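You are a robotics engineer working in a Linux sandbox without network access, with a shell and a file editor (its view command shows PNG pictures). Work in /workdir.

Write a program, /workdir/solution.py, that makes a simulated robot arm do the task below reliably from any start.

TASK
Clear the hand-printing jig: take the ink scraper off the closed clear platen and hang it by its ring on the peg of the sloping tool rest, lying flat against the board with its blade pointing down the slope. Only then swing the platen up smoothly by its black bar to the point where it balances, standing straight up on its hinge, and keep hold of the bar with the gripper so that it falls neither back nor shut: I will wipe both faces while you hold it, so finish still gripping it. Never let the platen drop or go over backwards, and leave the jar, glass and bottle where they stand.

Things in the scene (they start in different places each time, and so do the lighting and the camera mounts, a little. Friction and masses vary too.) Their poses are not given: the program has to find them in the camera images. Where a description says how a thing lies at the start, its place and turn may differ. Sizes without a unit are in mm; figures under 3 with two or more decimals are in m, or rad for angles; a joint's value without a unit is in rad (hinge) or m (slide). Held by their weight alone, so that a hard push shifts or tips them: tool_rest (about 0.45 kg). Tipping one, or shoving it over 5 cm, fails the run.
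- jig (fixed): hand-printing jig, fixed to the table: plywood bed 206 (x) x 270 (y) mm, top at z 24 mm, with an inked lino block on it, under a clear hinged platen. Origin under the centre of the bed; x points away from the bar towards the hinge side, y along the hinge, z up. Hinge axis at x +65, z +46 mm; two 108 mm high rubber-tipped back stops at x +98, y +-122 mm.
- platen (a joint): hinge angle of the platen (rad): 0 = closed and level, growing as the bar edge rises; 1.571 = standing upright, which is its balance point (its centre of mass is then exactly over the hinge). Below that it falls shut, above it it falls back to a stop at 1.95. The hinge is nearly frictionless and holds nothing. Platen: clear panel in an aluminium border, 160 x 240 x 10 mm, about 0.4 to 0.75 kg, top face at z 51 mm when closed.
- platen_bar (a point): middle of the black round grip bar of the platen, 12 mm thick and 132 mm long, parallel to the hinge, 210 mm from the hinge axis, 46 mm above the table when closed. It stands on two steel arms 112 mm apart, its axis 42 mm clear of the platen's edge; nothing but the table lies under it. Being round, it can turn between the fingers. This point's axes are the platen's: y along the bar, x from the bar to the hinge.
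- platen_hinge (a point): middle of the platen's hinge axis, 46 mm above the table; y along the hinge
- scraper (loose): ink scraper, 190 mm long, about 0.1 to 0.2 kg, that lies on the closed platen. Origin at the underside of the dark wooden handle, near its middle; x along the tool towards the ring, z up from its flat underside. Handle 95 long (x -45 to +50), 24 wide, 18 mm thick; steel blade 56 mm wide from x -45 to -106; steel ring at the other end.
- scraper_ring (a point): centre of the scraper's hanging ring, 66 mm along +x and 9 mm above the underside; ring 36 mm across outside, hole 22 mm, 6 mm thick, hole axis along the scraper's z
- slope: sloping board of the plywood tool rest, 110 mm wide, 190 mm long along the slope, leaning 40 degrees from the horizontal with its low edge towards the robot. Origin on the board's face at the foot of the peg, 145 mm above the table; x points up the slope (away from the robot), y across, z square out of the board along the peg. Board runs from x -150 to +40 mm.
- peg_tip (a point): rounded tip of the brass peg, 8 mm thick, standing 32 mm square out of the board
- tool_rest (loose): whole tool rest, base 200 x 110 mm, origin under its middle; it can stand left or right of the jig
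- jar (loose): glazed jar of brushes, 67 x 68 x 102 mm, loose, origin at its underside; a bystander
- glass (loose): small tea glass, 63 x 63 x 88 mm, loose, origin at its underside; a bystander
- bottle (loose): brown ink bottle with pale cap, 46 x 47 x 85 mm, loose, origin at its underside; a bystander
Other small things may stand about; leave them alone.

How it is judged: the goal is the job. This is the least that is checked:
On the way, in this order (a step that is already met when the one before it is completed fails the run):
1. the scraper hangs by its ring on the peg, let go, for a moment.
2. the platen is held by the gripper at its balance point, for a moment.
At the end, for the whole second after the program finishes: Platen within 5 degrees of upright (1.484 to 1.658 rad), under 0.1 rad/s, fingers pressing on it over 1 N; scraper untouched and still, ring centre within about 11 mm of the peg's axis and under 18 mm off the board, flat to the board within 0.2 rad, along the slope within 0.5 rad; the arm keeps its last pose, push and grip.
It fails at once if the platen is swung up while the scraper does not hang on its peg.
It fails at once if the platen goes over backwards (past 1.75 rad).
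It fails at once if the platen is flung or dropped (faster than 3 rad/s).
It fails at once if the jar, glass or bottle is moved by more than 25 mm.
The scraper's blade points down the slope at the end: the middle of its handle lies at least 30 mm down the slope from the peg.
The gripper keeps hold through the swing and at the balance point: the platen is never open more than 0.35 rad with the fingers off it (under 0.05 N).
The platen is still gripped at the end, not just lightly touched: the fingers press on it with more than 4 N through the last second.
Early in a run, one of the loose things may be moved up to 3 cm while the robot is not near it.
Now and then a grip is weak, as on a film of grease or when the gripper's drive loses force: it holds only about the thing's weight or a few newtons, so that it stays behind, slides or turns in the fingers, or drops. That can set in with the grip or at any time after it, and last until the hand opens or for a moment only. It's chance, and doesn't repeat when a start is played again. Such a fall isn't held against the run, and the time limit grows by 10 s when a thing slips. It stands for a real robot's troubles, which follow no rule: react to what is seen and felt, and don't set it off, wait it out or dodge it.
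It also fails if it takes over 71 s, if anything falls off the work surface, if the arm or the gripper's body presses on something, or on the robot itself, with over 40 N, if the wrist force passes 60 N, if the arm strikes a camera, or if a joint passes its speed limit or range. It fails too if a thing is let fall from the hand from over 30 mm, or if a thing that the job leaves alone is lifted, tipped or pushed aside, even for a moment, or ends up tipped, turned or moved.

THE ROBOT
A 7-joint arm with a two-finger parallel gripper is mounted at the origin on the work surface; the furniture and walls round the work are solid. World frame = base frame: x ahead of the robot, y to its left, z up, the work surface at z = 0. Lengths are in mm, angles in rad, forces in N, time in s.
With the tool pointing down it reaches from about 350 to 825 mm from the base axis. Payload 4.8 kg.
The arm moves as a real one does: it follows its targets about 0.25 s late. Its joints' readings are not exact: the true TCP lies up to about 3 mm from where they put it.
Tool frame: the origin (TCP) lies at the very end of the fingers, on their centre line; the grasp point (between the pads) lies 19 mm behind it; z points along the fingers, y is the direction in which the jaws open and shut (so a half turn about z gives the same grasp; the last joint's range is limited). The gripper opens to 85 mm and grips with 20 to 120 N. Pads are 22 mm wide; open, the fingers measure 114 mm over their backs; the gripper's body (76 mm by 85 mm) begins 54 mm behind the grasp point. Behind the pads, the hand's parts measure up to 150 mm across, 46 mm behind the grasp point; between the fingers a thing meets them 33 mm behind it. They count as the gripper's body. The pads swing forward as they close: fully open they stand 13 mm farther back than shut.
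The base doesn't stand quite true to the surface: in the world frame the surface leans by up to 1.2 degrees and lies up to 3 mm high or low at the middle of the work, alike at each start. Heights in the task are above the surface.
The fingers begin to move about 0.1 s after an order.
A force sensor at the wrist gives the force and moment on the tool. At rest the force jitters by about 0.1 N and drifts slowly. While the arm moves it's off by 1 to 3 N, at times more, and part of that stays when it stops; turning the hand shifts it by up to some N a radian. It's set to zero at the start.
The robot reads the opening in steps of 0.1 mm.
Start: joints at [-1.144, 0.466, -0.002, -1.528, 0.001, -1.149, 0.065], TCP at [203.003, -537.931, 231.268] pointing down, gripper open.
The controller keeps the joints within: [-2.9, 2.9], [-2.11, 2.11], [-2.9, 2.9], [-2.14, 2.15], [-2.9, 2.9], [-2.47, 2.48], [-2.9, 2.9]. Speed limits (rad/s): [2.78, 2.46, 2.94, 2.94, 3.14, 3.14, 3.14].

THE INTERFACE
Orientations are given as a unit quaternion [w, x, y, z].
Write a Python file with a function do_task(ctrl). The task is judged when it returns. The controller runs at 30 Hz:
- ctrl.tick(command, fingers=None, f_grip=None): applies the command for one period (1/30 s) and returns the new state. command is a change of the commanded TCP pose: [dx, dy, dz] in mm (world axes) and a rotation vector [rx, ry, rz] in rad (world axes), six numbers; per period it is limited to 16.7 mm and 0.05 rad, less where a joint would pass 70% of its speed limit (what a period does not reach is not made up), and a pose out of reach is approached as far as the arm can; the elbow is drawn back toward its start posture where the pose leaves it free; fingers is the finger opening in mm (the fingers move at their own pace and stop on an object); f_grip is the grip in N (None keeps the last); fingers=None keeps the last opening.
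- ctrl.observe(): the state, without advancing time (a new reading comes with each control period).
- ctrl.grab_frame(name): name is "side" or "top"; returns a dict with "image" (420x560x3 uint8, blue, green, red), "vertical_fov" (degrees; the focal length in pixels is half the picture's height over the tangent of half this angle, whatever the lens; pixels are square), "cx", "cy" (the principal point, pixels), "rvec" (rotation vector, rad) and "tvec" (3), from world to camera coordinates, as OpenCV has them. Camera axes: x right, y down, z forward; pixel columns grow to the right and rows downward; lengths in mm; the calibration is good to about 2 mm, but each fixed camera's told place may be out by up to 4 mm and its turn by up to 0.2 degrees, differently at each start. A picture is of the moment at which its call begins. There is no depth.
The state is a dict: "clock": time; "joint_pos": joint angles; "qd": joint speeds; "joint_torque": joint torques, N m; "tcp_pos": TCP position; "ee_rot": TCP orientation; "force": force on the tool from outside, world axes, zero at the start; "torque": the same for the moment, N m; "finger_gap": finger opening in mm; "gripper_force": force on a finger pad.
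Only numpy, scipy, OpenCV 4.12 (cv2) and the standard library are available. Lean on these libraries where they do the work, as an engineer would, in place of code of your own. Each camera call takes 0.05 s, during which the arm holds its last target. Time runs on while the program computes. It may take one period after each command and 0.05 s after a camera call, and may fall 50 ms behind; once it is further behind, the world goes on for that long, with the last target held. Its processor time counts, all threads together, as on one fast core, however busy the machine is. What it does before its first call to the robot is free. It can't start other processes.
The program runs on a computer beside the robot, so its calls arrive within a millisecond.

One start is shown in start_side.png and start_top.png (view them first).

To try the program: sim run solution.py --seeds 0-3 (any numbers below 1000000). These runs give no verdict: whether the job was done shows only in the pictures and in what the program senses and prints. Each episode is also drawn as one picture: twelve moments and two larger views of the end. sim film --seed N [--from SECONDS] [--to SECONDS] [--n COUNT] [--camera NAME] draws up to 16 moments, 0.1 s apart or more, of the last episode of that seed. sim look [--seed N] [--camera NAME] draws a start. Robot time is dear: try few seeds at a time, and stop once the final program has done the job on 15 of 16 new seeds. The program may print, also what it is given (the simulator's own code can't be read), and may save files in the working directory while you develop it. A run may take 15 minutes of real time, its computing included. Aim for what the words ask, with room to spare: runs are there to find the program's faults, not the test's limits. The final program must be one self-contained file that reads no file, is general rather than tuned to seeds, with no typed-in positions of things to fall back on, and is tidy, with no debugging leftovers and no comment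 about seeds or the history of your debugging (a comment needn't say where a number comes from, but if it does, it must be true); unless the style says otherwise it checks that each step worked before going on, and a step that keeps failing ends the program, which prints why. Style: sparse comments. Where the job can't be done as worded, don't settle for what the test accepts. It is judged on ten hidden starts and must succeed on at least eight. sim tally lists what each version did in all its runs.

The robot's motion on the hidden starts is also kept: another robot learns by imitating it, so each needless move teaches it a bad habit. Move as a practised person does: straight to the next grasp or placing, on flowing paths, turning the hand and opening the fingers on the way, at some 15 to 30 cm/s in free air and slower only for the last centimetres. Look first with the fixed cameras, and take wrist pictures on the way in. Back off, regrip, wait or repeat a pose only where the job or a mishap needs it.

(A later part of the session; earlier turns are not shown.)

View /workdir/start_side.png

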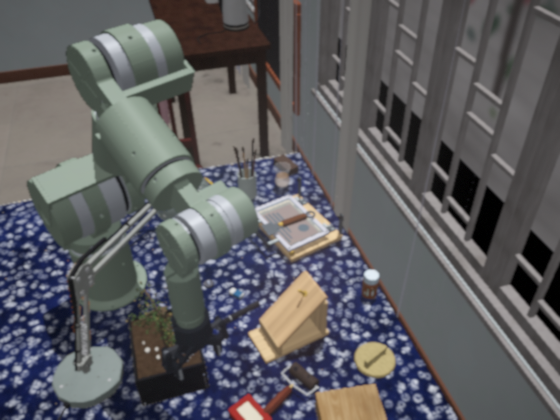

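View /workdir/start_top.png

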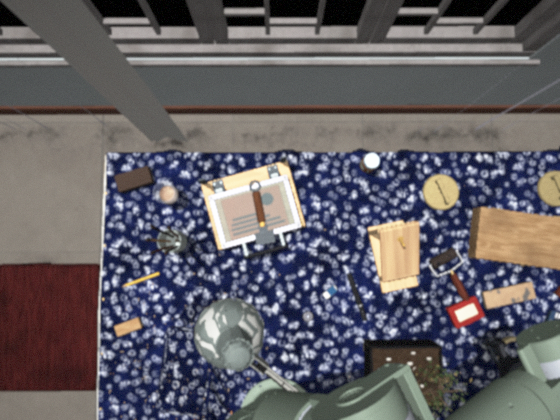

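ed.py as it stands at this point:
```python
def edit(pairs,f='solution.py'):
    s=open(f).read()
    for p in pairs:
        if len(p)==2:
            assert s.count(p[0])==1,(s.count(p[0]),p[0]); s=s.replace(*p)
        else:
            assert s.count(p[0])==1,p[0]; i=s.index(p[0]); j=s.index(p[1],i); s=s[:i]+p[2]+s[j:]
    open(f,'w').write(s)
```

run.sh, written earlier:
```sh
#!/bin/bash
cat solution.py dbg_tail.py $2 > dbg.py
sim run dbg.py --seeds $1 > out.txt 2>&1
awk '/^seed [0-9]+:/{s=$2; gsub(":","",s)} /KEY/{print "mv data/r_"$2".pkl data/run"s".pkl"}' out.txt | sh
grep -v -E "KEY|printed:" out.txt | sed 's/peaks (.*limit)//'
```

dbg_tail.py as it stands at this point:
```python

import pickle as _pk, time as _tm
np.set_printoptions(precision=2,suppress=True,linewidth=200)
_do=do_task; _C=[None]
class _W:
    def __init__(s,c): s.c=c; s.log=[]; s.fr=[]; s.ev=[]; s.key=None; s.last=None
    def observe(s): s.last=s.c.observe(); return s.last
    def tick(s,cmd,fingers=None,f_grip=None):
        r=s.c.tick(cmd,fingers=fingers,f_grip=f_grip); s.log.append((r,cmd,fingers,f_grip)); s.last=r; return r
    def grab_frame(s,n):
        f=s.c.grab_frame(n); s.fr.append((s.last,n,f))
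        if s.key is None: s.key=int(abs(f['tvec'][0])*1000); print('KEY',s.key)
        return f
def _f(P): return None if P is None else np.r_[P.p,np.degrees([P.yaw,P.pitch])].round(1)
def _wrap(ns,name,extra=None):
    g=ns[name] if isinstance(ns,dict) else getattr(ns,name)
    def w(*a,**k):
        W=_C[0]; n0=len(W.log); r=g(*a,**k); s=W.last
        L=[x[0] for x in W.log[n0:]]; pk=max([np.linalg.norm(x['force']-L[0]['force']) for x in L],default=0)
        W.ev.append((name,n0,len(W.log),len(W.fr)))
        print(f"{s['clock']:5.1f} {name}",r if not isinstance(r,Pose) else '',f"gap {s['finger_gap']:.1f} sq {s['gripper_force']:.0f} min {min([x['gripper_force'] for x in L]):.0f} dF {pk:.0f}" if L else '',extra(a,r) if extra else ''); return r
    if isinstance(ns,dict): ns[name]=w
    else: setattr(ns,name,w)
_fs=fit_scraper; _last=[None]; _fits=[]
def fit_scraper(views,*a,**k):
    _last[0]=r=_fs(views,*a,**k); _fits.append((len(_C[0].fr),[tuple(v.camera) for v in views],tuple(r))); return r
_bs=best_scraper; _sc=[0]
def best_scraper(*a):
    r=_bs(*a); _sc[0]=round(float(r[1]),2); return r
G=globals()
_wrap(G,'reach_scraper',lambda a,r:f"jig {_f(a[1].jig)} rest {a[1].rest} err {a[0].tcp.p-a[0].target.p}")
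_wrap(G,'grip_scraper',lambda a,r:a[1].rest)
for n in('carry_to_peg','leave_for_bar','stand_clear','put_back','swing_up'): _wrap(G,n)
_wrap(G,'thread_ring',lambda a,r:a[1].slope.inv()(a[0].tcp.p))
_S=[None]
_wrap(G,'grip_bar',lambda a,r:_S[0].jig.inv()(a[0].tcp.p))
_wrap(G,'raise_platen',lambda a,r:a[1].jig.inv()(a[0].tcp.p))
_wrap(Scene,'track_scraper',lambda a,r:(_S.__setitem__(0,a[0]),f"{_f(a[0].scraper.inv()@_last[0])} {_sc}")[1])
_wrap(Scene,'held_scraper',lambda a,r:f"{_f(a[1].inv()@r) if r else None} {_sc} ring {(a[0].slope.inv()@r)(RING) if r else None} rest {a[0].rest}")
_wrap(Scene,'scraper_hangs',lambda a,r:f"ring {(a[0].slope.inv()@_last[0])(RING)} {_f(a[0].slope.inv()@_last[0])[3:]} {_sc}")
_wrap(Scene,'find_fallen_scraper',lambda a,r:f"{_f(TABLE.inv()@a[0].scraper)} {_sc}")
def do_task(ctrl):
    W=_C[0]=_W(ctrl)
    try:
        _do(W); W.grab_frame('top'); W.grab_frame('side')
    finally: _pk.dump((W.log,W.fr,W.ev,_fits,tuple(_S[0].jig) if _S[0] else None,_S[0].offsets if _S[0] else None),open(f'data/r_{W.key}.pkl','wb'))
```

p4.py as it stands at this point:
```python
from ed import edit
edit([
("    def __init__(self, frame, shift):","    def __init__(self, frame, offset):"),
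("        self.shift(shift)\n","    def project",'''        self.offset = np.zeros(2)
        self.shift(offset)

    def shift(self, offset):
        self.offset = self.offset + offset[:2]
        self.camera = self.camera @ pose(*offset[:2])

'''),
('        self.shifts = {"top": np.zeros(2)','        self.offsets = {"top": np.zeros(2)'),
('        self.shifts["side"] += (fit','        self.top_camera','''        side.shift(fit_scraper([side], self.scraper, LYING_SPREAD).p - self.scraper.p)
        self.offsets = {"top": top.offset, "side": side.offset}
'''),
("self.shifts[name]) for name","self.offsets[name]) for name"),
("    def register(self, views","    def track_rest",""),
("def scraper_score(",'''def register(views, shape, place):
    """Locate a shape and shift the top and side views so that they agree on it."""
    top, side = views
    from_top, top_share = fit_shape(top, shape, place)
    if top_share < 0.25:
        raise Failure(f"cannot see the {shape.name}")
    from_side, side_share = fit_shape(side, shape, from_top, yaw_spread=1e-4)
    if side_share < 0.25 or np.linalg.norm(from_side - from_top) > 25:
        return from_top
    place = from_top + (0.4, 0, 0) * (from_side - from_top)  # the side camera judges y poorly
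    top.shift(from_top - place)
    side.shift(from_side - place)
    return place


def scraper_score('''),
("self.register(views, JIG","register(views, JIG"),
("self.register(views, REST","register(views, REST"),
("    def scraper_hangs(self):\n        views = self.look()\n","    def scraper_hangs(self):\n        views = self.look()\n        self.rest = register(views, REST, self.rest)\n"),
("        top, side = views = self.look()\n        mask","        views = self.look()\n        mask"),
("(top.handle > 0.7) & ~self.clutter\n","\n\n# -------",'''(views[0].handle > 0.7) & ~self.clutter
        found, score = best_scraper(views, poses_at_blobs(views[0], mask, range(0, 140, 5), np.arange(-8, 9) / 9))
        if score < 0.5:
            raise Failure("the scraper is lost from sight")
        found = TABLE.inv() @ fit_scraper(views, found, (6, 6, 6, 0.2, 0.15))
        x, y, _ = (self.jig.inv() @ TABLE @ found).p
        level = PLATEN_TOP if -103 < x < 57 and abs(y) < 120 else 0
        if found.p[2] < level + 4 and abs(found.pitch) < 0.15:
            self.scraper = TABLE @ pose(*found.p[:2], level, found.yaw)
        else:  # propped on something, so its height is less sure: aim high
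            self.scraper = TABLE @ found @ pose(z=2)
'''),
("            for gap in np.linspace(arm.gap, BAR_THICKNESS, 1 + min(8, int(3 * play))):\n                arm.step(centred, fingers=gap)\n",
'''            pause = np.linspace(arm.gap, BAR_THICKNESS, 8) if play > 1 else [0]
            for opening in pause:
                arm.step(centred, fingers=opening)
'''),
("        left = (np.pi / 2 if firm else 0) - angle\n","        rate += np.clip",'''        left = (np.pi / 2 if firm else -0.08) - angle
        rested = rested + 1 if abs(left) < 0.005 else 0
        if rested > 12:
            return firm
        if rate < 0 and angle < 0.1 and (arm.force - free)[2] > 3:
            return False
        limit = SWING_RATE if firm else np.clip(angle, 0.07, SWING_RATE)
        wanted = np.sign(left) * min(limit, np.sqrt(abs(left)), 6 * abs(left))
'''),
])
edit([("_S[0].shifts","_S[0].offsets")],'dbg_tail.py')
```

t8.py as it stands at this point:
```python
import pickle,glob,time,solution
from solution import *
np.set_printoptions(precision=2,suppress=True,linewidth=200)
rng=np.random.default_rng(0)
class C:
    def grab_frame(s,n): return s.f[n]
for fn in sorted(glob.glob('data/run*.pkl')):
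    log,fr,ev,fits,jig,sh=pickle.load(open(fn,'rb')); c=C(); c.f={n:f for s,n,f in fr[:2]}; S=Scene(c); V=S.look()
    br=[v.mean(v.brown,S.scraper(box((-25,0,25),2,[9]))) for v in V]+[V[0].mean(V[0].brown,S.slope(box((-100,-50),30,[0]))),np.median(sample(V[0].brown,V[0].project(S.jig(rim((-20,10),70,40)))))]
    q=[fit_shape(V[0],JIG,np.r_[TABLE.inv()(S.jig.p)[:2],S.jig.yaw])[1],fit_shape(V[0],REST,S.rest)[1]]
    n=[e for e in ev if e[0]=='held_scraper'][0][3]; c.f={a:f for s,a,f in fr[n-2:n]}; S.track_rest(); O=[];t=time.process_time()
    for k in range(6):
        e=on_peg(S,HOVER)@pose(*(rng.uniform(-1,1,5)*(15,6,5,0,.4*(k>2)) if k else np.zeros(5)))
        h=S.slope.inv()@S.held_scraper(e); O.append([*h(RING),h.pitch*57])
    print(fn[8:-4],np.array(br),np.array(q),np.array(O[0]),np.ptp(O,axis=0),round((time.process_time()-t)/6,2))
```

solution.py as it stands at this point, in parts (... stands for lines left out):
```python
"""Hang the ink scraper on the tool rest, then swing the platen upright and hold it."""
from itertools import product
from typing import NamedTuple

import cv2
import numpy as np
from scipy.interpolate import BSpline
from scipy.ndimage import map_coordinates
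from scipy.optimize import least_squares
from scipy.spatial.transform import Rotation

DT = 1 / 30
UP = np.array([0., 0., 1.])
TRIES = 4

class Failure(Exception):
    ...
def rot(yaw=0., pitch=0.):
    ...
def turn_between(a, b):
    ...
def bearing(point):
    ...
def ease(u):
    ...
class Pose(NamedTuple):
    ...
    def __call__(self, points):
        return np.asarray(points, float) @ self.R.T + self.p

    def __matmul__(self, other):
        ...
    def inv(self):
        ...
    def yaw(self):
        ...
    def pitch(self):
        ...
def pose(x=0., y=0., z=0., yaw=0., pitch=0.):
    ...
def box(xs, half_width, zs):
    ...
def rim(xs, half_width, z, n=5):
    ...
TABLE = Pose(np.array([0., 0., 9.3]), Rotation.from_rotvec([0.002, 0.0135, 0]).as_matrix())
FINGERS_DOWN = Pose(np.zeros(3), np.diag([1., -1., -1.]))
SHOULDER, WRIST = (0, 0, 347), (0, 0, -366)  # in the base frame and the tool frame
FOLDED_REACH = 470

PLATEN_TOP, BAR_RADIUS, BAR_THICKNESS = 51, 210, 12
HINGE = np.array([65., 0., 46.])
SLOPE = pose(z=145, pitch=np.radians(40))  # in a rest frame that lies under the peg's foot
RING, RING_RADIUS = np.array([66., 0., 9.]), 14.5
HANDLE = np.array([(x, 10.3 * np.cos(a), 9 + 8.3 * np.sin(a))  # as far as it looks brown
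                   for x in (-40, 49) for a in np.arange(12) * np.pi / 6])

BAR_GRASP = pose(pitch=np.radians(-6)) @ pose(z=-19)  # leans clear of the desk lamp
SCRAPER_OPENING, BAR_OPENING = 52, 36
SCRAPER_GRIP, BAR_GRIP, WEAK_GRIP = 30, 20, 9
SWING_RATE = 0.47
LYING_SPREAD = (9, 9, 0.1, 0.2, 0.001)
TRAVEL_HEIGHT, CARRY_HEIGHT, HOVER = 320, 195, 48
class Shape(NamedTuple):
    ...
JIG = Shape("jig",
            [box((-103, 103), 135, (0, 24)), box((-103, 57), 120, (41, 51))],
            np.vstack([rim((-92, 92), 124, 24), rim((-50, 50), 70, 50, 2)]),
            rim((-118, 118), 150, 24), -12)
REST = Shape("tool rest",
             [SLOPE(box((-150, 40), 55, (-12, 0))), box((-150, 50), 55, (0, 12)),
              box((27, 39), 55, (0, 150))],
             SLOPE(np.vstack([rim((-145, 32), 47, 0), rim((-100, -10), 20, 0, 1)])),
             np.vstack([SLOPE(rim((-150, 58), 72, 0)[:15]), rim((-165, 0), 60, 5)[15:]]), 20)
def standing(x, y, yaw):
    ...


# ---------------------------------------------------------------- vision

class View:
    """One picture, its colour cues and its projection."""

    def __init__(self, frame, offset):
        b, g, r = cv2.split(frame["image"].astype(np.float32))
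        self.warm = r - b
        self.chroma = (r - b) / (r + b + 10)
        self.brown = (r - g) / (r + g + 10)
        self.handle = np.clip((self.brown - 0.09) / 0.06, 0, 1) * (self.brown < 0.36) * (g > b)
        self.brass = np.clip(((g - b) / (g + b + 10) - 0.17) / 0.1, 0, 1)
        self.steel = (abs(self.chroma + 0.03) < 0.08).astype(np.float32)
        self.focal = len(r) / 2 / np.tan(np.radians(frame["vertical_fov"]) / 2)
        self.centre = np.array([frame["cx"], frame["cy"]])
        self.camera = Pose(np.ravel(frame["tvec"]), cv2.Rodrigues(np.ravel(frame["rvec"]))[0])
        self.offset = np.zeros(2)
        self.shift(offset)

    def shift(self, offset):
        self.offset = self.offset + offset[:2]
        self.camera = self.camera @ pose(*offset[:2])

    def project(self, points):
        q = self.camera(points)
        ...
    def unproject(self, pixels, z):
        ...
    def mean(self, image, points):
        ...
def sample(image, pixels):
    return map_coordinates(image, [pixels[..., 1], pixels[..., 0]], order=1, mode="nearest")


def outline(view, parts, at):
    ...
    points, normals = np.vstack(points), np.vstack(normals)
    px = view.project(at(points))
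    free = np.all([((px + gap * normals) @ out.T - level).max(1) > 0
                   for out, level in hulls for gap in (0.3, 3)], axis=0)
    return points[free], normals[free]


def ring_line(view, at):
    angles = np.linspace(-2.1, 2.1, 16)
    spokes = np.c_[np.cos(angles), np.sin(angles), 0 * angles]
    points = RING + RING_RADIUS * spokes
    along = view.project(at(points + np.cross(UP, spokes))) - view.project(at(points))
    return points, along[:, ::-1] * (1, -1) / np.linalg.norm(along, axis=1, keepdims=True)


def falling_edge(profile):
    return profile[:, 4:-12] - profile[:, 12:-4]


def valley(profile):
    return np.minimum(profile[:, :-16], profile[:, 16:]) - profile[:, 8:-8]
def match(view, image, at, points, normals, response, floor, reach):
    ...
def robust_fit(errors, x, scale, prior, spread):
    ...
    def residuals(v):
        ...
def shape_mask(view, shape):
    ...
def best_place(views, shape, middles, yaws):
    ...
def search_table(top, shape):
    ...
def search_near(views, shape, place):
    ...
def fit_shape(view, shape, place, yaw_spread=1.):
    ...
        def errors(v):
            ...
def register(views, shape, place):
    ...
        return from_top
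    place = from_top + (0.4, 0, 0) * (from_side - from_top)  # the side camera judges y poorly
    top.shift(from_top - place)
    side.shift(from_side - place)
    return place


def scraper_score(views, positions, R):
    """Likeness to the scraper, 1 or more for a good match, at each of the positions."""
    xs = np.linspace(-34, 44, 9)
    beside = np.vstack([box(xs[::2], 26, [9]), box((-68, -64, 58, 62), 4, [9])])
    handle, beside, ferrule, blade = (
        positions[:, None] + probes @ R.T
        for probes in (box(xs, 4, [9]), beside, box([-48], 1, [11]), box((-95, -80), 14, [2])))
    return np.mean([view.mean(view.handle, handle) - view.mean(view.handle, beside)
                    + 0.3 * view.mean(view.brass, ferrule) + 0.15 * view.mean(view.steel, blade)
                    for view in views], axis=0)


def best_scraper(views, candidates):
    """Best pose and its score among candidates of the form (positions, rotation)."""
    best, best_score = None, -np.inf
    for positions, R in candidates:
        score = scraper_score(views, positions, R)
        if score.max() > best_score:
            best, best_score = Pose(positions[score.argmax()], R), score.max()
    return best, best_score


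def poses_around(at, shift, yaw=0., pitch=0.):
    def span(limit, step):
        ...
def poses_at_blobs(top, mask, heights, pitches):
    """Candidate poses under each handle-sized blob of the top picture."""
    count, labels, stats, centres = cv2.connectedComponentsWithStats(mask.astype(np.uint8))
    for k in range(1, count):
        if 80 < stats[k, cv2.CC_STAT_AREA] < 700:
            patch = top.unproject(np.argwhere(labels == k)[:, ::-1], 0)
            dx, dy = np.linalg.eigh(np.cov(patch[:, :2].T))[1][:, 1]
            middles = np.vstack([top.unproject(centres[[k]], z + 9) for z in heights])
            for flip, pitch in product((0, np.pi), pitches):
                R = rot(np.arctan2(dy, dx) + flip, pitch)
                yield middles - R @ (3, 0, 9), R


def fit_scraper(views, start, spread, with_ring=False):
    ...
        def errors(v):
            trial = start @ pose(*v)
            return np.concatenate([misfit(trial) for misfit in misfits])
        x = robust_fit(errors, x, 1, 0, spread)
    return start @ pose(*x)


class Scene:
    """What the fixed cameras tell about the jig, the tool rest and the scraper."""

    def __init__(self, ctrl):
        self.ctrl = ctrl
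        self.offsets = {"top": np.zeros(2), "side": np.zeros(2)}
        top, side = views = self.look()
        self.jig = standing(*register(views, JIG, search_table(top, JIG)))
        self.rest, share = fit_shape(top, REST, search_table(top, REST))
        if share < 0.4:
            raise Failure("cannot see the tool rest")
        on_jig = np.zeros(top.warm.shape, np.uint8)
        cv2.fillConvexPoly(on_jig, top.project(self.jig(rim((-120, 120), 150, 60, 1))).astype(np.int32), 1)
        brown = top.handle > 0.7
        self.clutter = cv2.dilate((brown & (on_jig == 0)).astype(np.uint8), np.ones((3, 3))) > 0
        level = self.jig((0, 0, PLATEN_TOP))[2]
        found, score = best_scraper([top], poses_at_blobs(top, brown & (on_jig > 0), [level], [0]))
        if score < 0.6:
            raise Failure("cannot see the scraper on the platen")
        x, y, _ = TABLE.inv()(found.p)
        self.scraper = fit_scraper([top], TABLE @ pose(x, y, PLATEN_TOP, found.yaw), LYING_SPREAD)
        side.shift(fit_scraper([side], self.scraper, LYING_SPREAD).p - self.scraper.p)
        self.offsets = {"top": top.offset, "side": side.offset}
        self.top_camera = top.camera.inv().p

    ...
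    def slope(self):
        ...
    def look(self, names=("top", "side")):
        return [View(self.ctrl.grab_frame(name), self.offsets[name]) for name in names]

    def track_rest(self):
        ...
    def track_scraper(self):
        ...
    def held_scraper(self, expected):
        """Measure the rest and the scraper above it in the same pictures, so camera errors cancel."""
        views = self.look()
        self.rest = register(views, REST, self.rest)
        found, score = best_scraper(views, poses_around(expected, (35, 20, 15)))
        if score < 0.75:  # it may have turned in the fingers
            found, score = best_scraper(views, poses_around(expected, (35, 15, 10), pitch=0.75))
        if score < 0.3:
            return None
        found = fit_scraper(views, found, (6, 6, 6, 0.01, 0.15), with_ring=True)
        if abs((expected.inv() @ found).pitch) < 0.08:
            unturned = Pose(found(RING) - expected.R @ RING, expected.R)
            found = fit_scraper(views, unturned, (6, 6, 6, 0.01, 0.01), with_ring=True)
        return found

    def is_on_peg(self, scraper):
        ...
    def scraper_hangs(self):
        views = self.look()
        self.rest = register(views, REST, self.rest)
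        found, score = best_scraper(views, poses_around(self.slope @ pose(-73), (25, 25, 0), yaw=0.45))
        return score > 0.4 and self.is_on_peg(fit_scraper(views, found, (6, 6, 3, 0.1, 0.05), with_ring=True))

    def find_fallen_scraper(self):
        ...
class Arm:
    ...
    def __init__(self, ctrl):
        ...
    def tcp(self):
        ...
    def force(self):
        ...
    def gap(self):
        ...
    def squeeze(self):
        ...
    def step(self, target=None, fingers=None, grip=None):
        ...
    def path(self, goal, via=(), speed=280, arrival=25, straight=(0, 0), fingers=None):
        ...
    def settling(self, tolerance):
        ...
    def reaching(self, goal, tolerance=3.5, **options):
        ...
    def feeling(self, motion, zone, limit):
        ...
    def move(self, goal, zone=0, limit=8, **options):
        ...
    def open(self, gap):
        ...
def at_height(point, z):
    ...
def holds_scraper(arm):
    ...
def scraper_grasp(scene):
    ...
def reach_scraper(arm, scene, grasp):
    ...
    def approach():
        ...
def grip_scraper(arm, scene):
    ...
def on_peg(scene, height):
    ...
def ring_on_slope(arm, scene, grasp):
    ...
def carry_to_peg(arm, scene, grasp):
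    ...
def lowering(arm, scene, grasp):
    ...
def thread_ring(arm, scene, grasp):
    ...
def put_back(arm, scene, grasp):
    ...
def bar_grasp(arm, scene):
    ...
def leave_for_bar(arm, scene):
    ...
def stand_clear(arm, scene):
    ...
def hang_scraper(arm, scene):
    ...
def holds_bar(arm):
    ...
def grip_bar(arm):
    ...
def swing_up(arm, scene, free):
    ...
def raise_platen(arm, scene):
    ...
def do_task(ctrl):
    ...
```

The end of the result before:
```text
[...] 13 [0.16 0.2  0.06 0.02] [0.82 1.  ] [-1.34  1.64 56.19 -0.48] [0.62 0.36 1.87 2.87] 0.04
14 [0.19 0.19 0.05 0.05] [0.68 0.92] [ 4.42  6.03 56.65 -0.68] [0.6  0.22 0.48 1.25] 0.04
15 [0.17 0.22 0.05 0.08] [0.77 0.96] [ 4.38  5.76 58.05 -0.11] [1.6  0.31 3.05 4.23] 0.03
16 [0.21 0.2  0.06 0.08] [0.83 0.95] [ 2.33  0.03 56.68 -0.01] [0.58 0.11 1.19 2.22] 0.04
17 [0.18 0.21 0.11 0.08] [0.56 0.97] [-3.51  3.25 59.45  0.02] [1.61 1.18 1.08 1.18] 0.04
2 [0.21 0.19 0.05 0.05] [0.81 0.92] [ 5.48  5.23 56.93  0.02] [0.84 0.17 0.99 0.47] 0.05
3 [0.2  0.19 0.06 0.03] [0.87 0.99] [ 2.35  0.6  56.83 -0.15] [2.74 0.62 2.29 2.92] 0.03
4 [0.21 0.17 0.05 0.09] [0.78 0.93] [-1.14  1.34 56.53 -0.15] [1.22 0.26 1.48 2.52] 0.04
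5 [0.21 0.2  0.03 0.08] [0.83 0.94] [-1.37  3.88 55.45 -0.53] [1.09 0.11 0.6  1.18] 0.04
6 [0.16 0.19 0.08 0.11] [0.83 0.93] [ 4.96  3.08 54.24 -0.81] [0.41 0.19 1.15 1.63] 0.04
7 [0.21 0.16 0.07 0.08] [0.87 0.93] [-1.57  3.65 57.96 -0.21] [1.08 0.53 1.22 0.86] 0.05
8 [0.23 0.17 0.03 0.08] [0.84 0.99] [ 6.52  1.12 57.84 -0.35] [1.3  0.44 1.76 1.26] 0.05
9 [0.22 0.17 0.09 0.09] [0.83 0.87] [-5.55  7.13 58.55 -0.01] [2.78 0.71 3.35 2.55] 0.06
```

```bash
cd /workdir; cat > p8.py <<'E'
from ed import edit
edit([
("from scipy.ndimage import map_coordinates\n",""),
('    return map_coordinates(image, [pixels[..., 1], pixels[..., 0]], order=1, mode="nearest")',
 '    return cv2.remap(image, pixels.astype(np.float32), None, cv2.INTER_LINEAR, borderMode=cv2.BORDER_REPLICATE)'),
("        return np.asarray(points, float) @ self.R.T + self.p","        return (np.reshape(points, (-1, 3)) @ self.R.T + self.p).reshape(np.shape(points))"),
("    def __init__(self, frame, offset):","    def __init__(self, frame, offset=(0, 0), handle_brown=0.19):"),
("        self.handle = np.clip((self.brown","        self.brass",'''        self.woody = (self.brown < 0.36) & (g > b)
        self.expect_handle(handle_brown)
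        filled = cv2.morphologyEx(self.chroma, cv2.MORPH_CLOSE, np.ones((5, 5)))
        self.ring = np.clip((filled - self.chroma - 0.03) / 0.06, 0, 1) * (filled > 0.1)
'''),
("    def shift(self, offset):",'''    def expect_handle(self, brown):
        self.handle_brown = float(np.clip(brown, 0.11, 0.21))
        self.handle = np.clip((self.brown / self.handle_brown - 0.55) / 0.3, 0, 1) * self.woody

    def shift(self, offset):'''),
("def ring_line(view, at):","def falling_edge",'''def ring_line(view, at):
    points = RING + RING_RADIUS * RING_SPOKES
    along = view.project(at(points + np.cross(UP, RING_SPOKES))) - view.project(at(points))
    return points, along[:, ::-1] * (1, -1) / np.linalg.norm(along, axis=1, keepdims=True)


'''),
("HANDLE = np.array([(x","RING_SPOKES = np.array([(np.cos(a), np.sin(a), 0) for a in np.linspace(-2.1, 2.1, 16)])\nHANDLE = np.array([(x"),
("    handle, beside, ferrule, blade = (","def best_scraper",'''    probes = (box(xs, 4, [9]), beside, RING + RING_RADIUS * RING_SPOKES[::3],
              box([-48], 1, [11]), box((-95, -80), 14, [2]))
    handle, beside, ring, ferrule, blade = (positions[:, None] + points @ R.T for points in probes)
    return np.mean([view.mean(view.handle, handle) - view.mean(view.handle, beside)
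                    + 0.5 * view.mean(view.ring, ring) + 0.25 * view.mean(view.brass, ferrule)
                    + 0.15 * view.mean(view.steel, blade) for view in views], axis=0)


'''),
('        self.offsets = {"top": np.zeros(2), "side": np.zeros(2)}','        self.tuning = {"top": (), "side": ()}'),
("        brown = top.handle > 0.7\n","        top.expect_handle(np.percentile(top.brown[on_jig > 0], 98.7))  # the handle covers about 3 % of it\n        brown = top.handle > 0.7\n"),
('        self.offsets = {"top": top.offset, "side": side.offset}\n','''        along_handle = self.scraper(box(range(-30, 41, 5), 2, [9]))[None]
        side.expect_handle(np.percentile(sample(side.brown, side.project(along_handle)), 60))
        self.tuning = {"top": (top.offset, top.handle_brown), "side": (side.offset, side.handle_brown)}
'''),
("self.offsets[name])","*self.tuning[name])"),
("        found, score = best_scraper(views, poses_around(expected, (35, 20, 15)))\n","        if score < 0.3","        found, score = best_scraper(views, poses_around(expected, (35, 15, 15), pitch=0.65))\n"),
])
edit([("_S[0].offsets","_S[0].tuning")],'dbg_tail.py')
edit([("    br=[v.mean","    q=[fit","    br=[v.handle_brown for v in V]+[scraper_score([v],S.scraper.p[None],R)[0] for v,R in((V[0],S.scraper.R),(V[1],S.scraper.R))]+[scraper_score(V[:1],S.scraper([(6,0,0)]),S.scraper.R@rot(np.pi))[0]]\n"),
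("(15,6,5,0,","(15,3,5,0,")],'t8.py')
E
python3 p8.py; python3 t8.py
```

```text
0 [0.18 0.19 1.47 1.21 1.02] [0.77 0.97] [-12.5    2.19  57.64   0.1 ] [2.5  1.89 4.09 3.16] 0.06
1 [0.19 0.2  1.35 1.42 0.99] [0.66 0.97] [-1.48  8.17 54.33 -0.1 ] [0.16 0.06 0.15 0.1 ] 0.05
10 [0.17 0.15 1.32 1.22 0.99] [0.8  0.98] [ 1.23  7.15 54.66 -0.36] [0.73 2.08 1.65 1.21] 0.05
100 [0.14 0.21 1.18 1.24 1.06] [0.56 0.88] [-6.89 -3.13 57.12 -0.64] [1.66 0.23 1.4  1.09] 0.05
101 [0.21 0.21 1.34 1.37 0.98] [0.82 0.93] [-1.86  2.5  54.55 -0.23] [0.53 0.09 0.62 0.4 ] 0.05
102 [0.15 0.15 1.21 1.19 1.03] [0.71 0.87] [ 0.43  6.64 55.18  0.27] [1.86 4.86 1.2  0.78] 0.05
103 [0.19 0.19 1.29 1.22 1.17] [0.89 0.92] [-12.13  10.87  56.39   0.21] [0.9  1.22 0.47 0.81] 0.05
104 [0.2  0.2  1.36 1.39 1.  ] [0.73 0.98] [ 4.77  2.6  59.73 -0.59] [0.75 0.06 1.33 0.76] 0.05
105 [0.19 0.19 1.26 1.32 1.11] [0.81 0.91] [11.45  8.59 52.43 -0.44] [3.98 2.09 2.46 2.77] 0.05
106 [0.19 0.18 1.65 1.38 1.03] [0.86 0.93] [ 4.5   1.5  57.88 -0.13] [0.88 0.4  0.94 0.19] 0.05
107 [0.21 0.21 1.4  1.15 1.09] [0.65 0.92] [ 0.24 -3.05 58.47 -0.18] [1.69 3.45 1.78 0.49] 0.05
11 [0.18 0.13 1.38 1.22 1.  ] [0.68 0.95] [ 3.7   4.3  59.7   0.11] [2.39 0.91 3.45 3.14] 0.05
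12 [0.18 0.18 1.2  1.32 1.19] [0.87 0.92] [-2.01  1.48 56.57 -0.13] [1.23 1.17 2.26 3.23] 0.05
13 [0.15 0.2  1.23 1.34 1.04] [0.82 1.  ] [-1.34  1.63 56.2  -0.48] [0.66 0.24 1.96 3.04] 0.05
14 [0.18 0.19 1.29 1.37 1.07] [0.68 0.92] [ 4.44  6.02 56.63 -0.68] [0.68 0.27 0.72 1.75] 0.05
15 [0.17 0.21 1.2  1.39 1.13] [0.77 0.94] [ 4.38  5.76 58.05 -0.11] [1.57 0.32 3.05 4.08] 0.05
16 [0.2  0.2  1.22 1.4  1.13] [0.83 0.95] [ 2.19  0.04 56.68 -0.14] [0.74 0.14 1.19 2.38] 0.05
17 [0.17 0.21 1.36 1.4  0.98] [0.56 0.97] [-3.31  3.38 59.31  0.01] [1.41 1.32 1.12 1.34] 0.05
2 [0.2  0.19 1.36 1.35 1.06] [0.81 0.92] [ 5.78  5.21 56.72 -0.05] [6.04 2.3  9.36 6.29] 0.05
3 [0.19 0.2  1.37 1.36 1.02] [0.87 0.99] [ 2.36  0.6  56.86 -0.16] [0.85 0.08 1.86 2.89] 0.05
4 [0.2  0.17 1.4  1.45 1.15] [0.78 0.93] [-1.11  1.35 56.51 -0.15] [1.3  0.34 1.54 2.35] 0.05
5 [0.2  0.2  1.23 1.4  1.24] [0.83 0.94] [-1.38  3.87 55.42 -0.5 ] [1.14 0.11 0.61 1.34] 0.05
6 [0.16 0.19 1.39 1.56 0.95] [0.83 0.93] [ 4.87  3.11 54.3  -0.8 ] [0.52 0.2  1.19 1.62] 0.05
7 [0.2  0.16 1.32 1.32 1.06] [0.87 0.94] [-1.57  3.68 57.79 -0.21] [0.72 0.38 0.58 0.42] 0.05
8 [0.21 0.17 1.51 1.33 1.05] [0.84 0.99] [ 6.54  1.11 57.85 -0.36] [0.84 0.32 1.3  1.28] 0.05
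9 [0.21 0.17 1.34 1.06 1.27] [0.83 0.87] [-5.51  7.13 58.54 -0.  ] [2.59 0.38 2.17 1.32] 0.05
```

```bash
cd /workdir; cat > p9.py <<'E'
from ed import edit
edit([
("(abs(self.chroma + 0.03) < 0.08).astype(np.float32)","((abs(self.chroma + 0.03) < 0.08) & (g < 215)).astype(np.float32)"),
("np.clip(((g - b) / (g + b + 10) - 0.17) / 0.1, 0, 1)","np.clip(((g - b) / (g + b + 10) - 0.08) / 0.12, 0, 1)"),
("def scraper_score(views, positions, R):","def scraper_score(views, positions, R, with_ring=False):"),
("+ 0.5 * view.mean(view.ring, ring) + 0.25 *","+ 0.5 * with_ring * view.mean(view.ring, ring) + 0.3 *"),
("def best_scraper(views, candidates):","def best_scraper(views, candidates, with_ring=False):"),
("score = scraper_score(views, positions, R)","score = scraper_score(views, positions, R, with_ring)"),
("pitch=0.65))","pitch=0.65), with_ring=True)"),
("        found, score = best_scraper(views, poses_around(self.slope @ pose(-73), (25, 25, 0), yaw=0.45))\n",
 "        candidates = poses_around(self.slope @ pose(-73), (25, 25, 0), yaw=0.45)\n        found, score = best_scraper(views, candidates, with_ring=True)\n"),
("middles - R @ (3, 0, 9)","middles - R @ (2, 0, 9)"),
])
edit([("def best_scraper(*a):\n    r=_bs(*a)","def best_scraper(*a,**k):\n    r=_bs(*a,**k)")],'dbg_tail.py')
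edit([("S=Scene(c);","SC=[];ss=solution.scraper_score;solution.scraper_score=lambda *a:(SC.append(ss(*a)[0]),ss(*a))[1];S=Scene(c);solution.scraper_score=ss;"),("np.array(br),np.array(q)","np.sort(SC),round(S.scraper.yaw,2),np.array(br[3])")],'t8.py')
E
python3 p9.py; python3 t8.py
```

```text
0 [1.03 1.45] 0.37 1.2917815 [-12.49   2.2   57.65   0.1 ] [2.63 1.9  4.1  3.16] 0.06
1 [0.99 1.45] -0.09 1.4469177 [-1.48  8.17 54.33 -0.1 ] [0.16 0.07 0.15 0.1 ] 0.05
10 [0.99 1.45] 0.08 1.3311478 [ 1.22  7.14 54.65 -0.36] [0.73 2.09 1.64 1.22] 0.06
100 [0.99 1.38] 0.43 1.282164 [-6.89 -3.13 57.13 -0.64] [1.84 0.23 1.4  1.17] 0.05
101 [1.   1.43] 0.05 1.4316862 [-1.79  2.46 54.61 -0.23] [0.44 0.06 0.67 0.42] 0.06
102 [0.99 1.43] 0.03 1.374788 [ 0.42  6.66 55.18  0.27] [1.87 4.87 1.2  0.78] 0.05
103 [0.98 1.43] 0.14 1.3768567 [-12.12  10.88  56.4    0.21] [20.07  4.21 19.64 12.24] 0.06
104 [0.99 1.45] -0.12 1.4393007 [ 4.77  2.6  59.73 -0.59] [0.75 0.07 1.33 0.79] 0.05
105 [0.98 1.43] 0.15 1.3524512 [11.35  8.57 52.45 -0.52] [3.88 2.07 2.44 2.74] 0.05
106 [1.03 1.45] -0.23 1.4390303 [ 4.51  1.5  57.89 -0.13] [0.87 0.4  0.99 0.2 ] 0.05
107 [1.   1.45] 0.52 1.2855343 [ 0.24 -3.06 58.47 -0.18] [1.69 3.44 1.75 0.33] 0.05
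11 [1.   1.45] -0.73 1.4341296 [ 3.79  4.3  59.68  0.13] [2.46 0.91 3.46 3.09] 0.06
12 [1.02 1.43] -0.58 1.4476373 [-2.1   1.49 56.64 -0.23] [1.23 1.14 2.26 3.23] 0.05
13 [1.   1.45] -0.47 1.4447396 [-1.35  1.64 56.19 -0.48] [0.59 0.22 2.   3.03] 0.05
14 [1.07 1.45] 0.23 1.4232289 [ 4.44  6.03 56.64 -0.68] [0.68 0.26 0.72 1.75] 0.05
15 [1.   1.42] -0.39 1.4442018 [ 4.38  5.76 58.06 -0.11] [1.61 0.33 3.05 4.08] 0.06
16 [1.   1.43] -0.03 1.4494339 [ 2.18  0.04 56.64 -0.12] [0.75 0.14 1.19 2.39] 0.05
17 [0.99 1.45] 0.29 1.4044795 [-3.5   3.26 59.46  0.01] [1.58 1.18 1.15 1.32] 0.05
2 [1.   1.44] -0.42 1.4386791 [ 5.82  5.24 56.8  -0.03] [6.02 2.3  9.27 6.24] 0.06
3 [0.99 1.45] -0.31 1.4461839 [ 2.36  0.6  56.87 -0.15] [0.85 0.07 1.89 2.9 ] 0.06
4 [0.98 1.45] -0.28 1.4386286 [-1.12  1.34 56.53 -0.15] [1.16 0.3  1.58 2.36] 0.06
5 [0.99 1.45] -0.69 1.4499999 [-1.37  3.87 55.42 -0.49] [1.15 0.11 0.61 1.34] 0.05
6 [0.81 1.23] -0.3 1.4422139 [ 4.94  3.09 54.24 -0.81] [0.42 0.18 1.13 1.62] 0.05
7 [1.06 1.45] -0.0 1.4479558 [-1.63  3.65 57.82 -0.22] [0.64 0.41 0.68 0.47] 0.05
8 [0.98 1.45] -0.04 1.4206529 [ 6.54  1.11 57.84 -0.35] [1.67 0.57 2.3  1.6 ] 0.06
9 [1.02 1.45] 0.54 1.2130497 [-5.51  7.14 58.54 -0.01] [2.61 0.39 2.17 1.33] 0.06
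```

```bash
cd /workdir; cat > p10.py <<'E'
from ed import edit
edit([
("        self.warm = r - b\n","        self.light, self.warm = g, r - b\n"),
("        on_jig = np.zeros(top.warm","        side.shift(fit_scraper",'''        self.scraper, self.clutter = search_platen(top, self.jig)
'''),
("class Scene:",'''def search_platen(top, jig):
    """The scraper's pose on the platen, and a mask of the other things that share its colour."""
    corners = top.project(jig(rim((-120, 120), 150, 60, 1))).astype(np.int32)
    on_jig = cv2.fillConvexPoly(np.zeros(top.warm.shape, np.uint8), corners, 1) > 0
    top.expect_handle(np.percentile(top.brown[on_jig], 98.7))  # the handle covers some 3 % of the jig
    brown = top.handle > 0.7
    dark = top.light < 0.85 * np.median(top.light[on_jig])
    level = jig((0, 0, PLATEN_TOP))[2]
    found, score = best_scraper([top], poses_at_blobs(top, brown & dark & on_jig, [level], [0]))
    if score < 0.6:
        raise Failure("cannot see the scraper on the platen")
    x, y, _ = TABLE.inv()(found.p)
    clutter = cv2.dilate((brown & ~on_jig).astype(np.uint8), np.ones((3, 3))) > 0
    return fit_scraper([top], TABLE @ pose(x, y, PLATEN_TOP, found.yaw), LYING_SPREAD), clutter


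class Scene:'''),
])
E
python3 p10.py; python3 t8.py | cut -c1-28 | paste - - - -;  F='^seed [0-9]*: |wrist|False|raise|Stop|slip|Error|Trace|held_s|hangs True|fallen'; (./run.sh 103; ./run.sh 2 inj.py; ./run.sh 0 inj.py) | grep -E "$F" | cut -c1-100
```

```text
0 [1.03 1.45] 0.37 1.2917815	1 [0.99 1.45] -0.09 1.446917	10 [0.99 1.45] 0.08 1.331147	100 [0.99 1.38] 0.43 1.28216
101 [1.   1.43] 0.05 1.43168	102 [0.99 1.43] 0.03 1.37478	103 [0.98 1.43] 0.14 1.37685	104 [0.99 1.45] -0.12 1.4393
105 [0.98 1.43] 0.15 1.35245	106 [1.03 1.45] -0.23 1.4390	107 [1.   1.45] 0.52 1.28553	11 [1.   1.45] -0.73 1.43412
12 [1.02 1.43] -0.58 1.44763	13 [1.   1.45] -0.47 1.44473	14 [1.07 1.45] 0.23 1.423228	15 [1.   1.42] -0.39 1.44420
16 [1.   1.43] -0.03 1.44943	17 [0.99 1.45] 0.29 1.404479	2 [1.   1.44] -0.42 1.438679	3 [0.99 1.45] -0.31 1.446183
4 [0.98 1.45] -0.28 1.438628	5 [0.99 1.45] -0.69 1.449999	6 [0.81 1.22] -0.3 1.4421982	7 [1.06 1.45] -0.0 1.4479558
8 [0.98 1.45] -0.04 1.420652	9 [1.02 1.45] 0.54 1.2130497		
seed 103: ran (20.58 s)
  : {'wrist_N': 29.06, 'joint_speed': 0.36}
      7.4 held_scraper   [-9.4 11.  -1.5  0.2  0.6] [0.83] ring [-8.88 10.43 56.05] rest [493.86 250
      9.7 held_scraper   [-1.1 -0.6 -1.1  0.8  0.3] [1.13] ring [-1.23  1.15 10.85] rest [493.64 250
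     11.4 scraper_hangs True  ring [-8.61  1.16  9.77] [0.5 2.9] [0.96]
     19.2 raise_platen None gap 11.3 sq 24 min 0 dF 30 [ 63.86   0.21 235.98]
seed 2: ran (32.25 s)
  : {'wrist_N': 39.61, 'joint_speed': 0.38}
      7.4 held_scraper   [ 4.   3.9 -0.6  0.7 -0.2] [1.11] ring [ 5.49  5.28 56.92] rest [ 611.19 -3
      9.6 held_scraper   [-0.9 -0.1 -2.2  0.3  0.2] [1.26] ring [-1.13  0.13  9.18] rest [ 611.73 -3
     11.1 scraper_hangs True  ring [-7.66 -0.95  9.23] [-0.5  0.6] [1.86]
     23.9 swing_up False gap 11.3 sq 24 min 20 dF 35 
     30.9 raise_platen None gap 11.3 sq 23 min 0 dF 46 [ 58.52   0.52 235.9 ]
seed 0: ran (29.3 s)
  : {'wrist_N': 30.05, 'joint_speed': 0.31}
      7.0 carry_to_peg False gap 31.1 sq 0 min 0 dF 7 
    The scraper slipped or was missed; taking it again.
      9.9 scraper_hangs False  ring [-72.26 522.1  -50.33] [ 27.7 -34.7] [0.16]
      9.9 find_fallen_scraper None  [ 533.5 -235.     0.     6.6    0. ] [1.37]
     15.8 held_scraper   [-2.1  3.8 -4.   0.3  0.1] [1.07] ring [-3.51  4.38 54.94] rest [ 563.63 -3
     17.8 held_scraper   [ 1.4 -0.7 -1.2  0.2  0.2] [1.22] ring [ 1.37 -1.3  10.3 ] rest [ 563.57 -3
     19.3 scraper_hangs True  ring [-7.89 -1.    8.24] [0.3 0.1] [1.73]
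     27.9 raise_platen None gap 11.3 sq 21 min 0 dF 31 [ 61.7    0.26 242.29]
```

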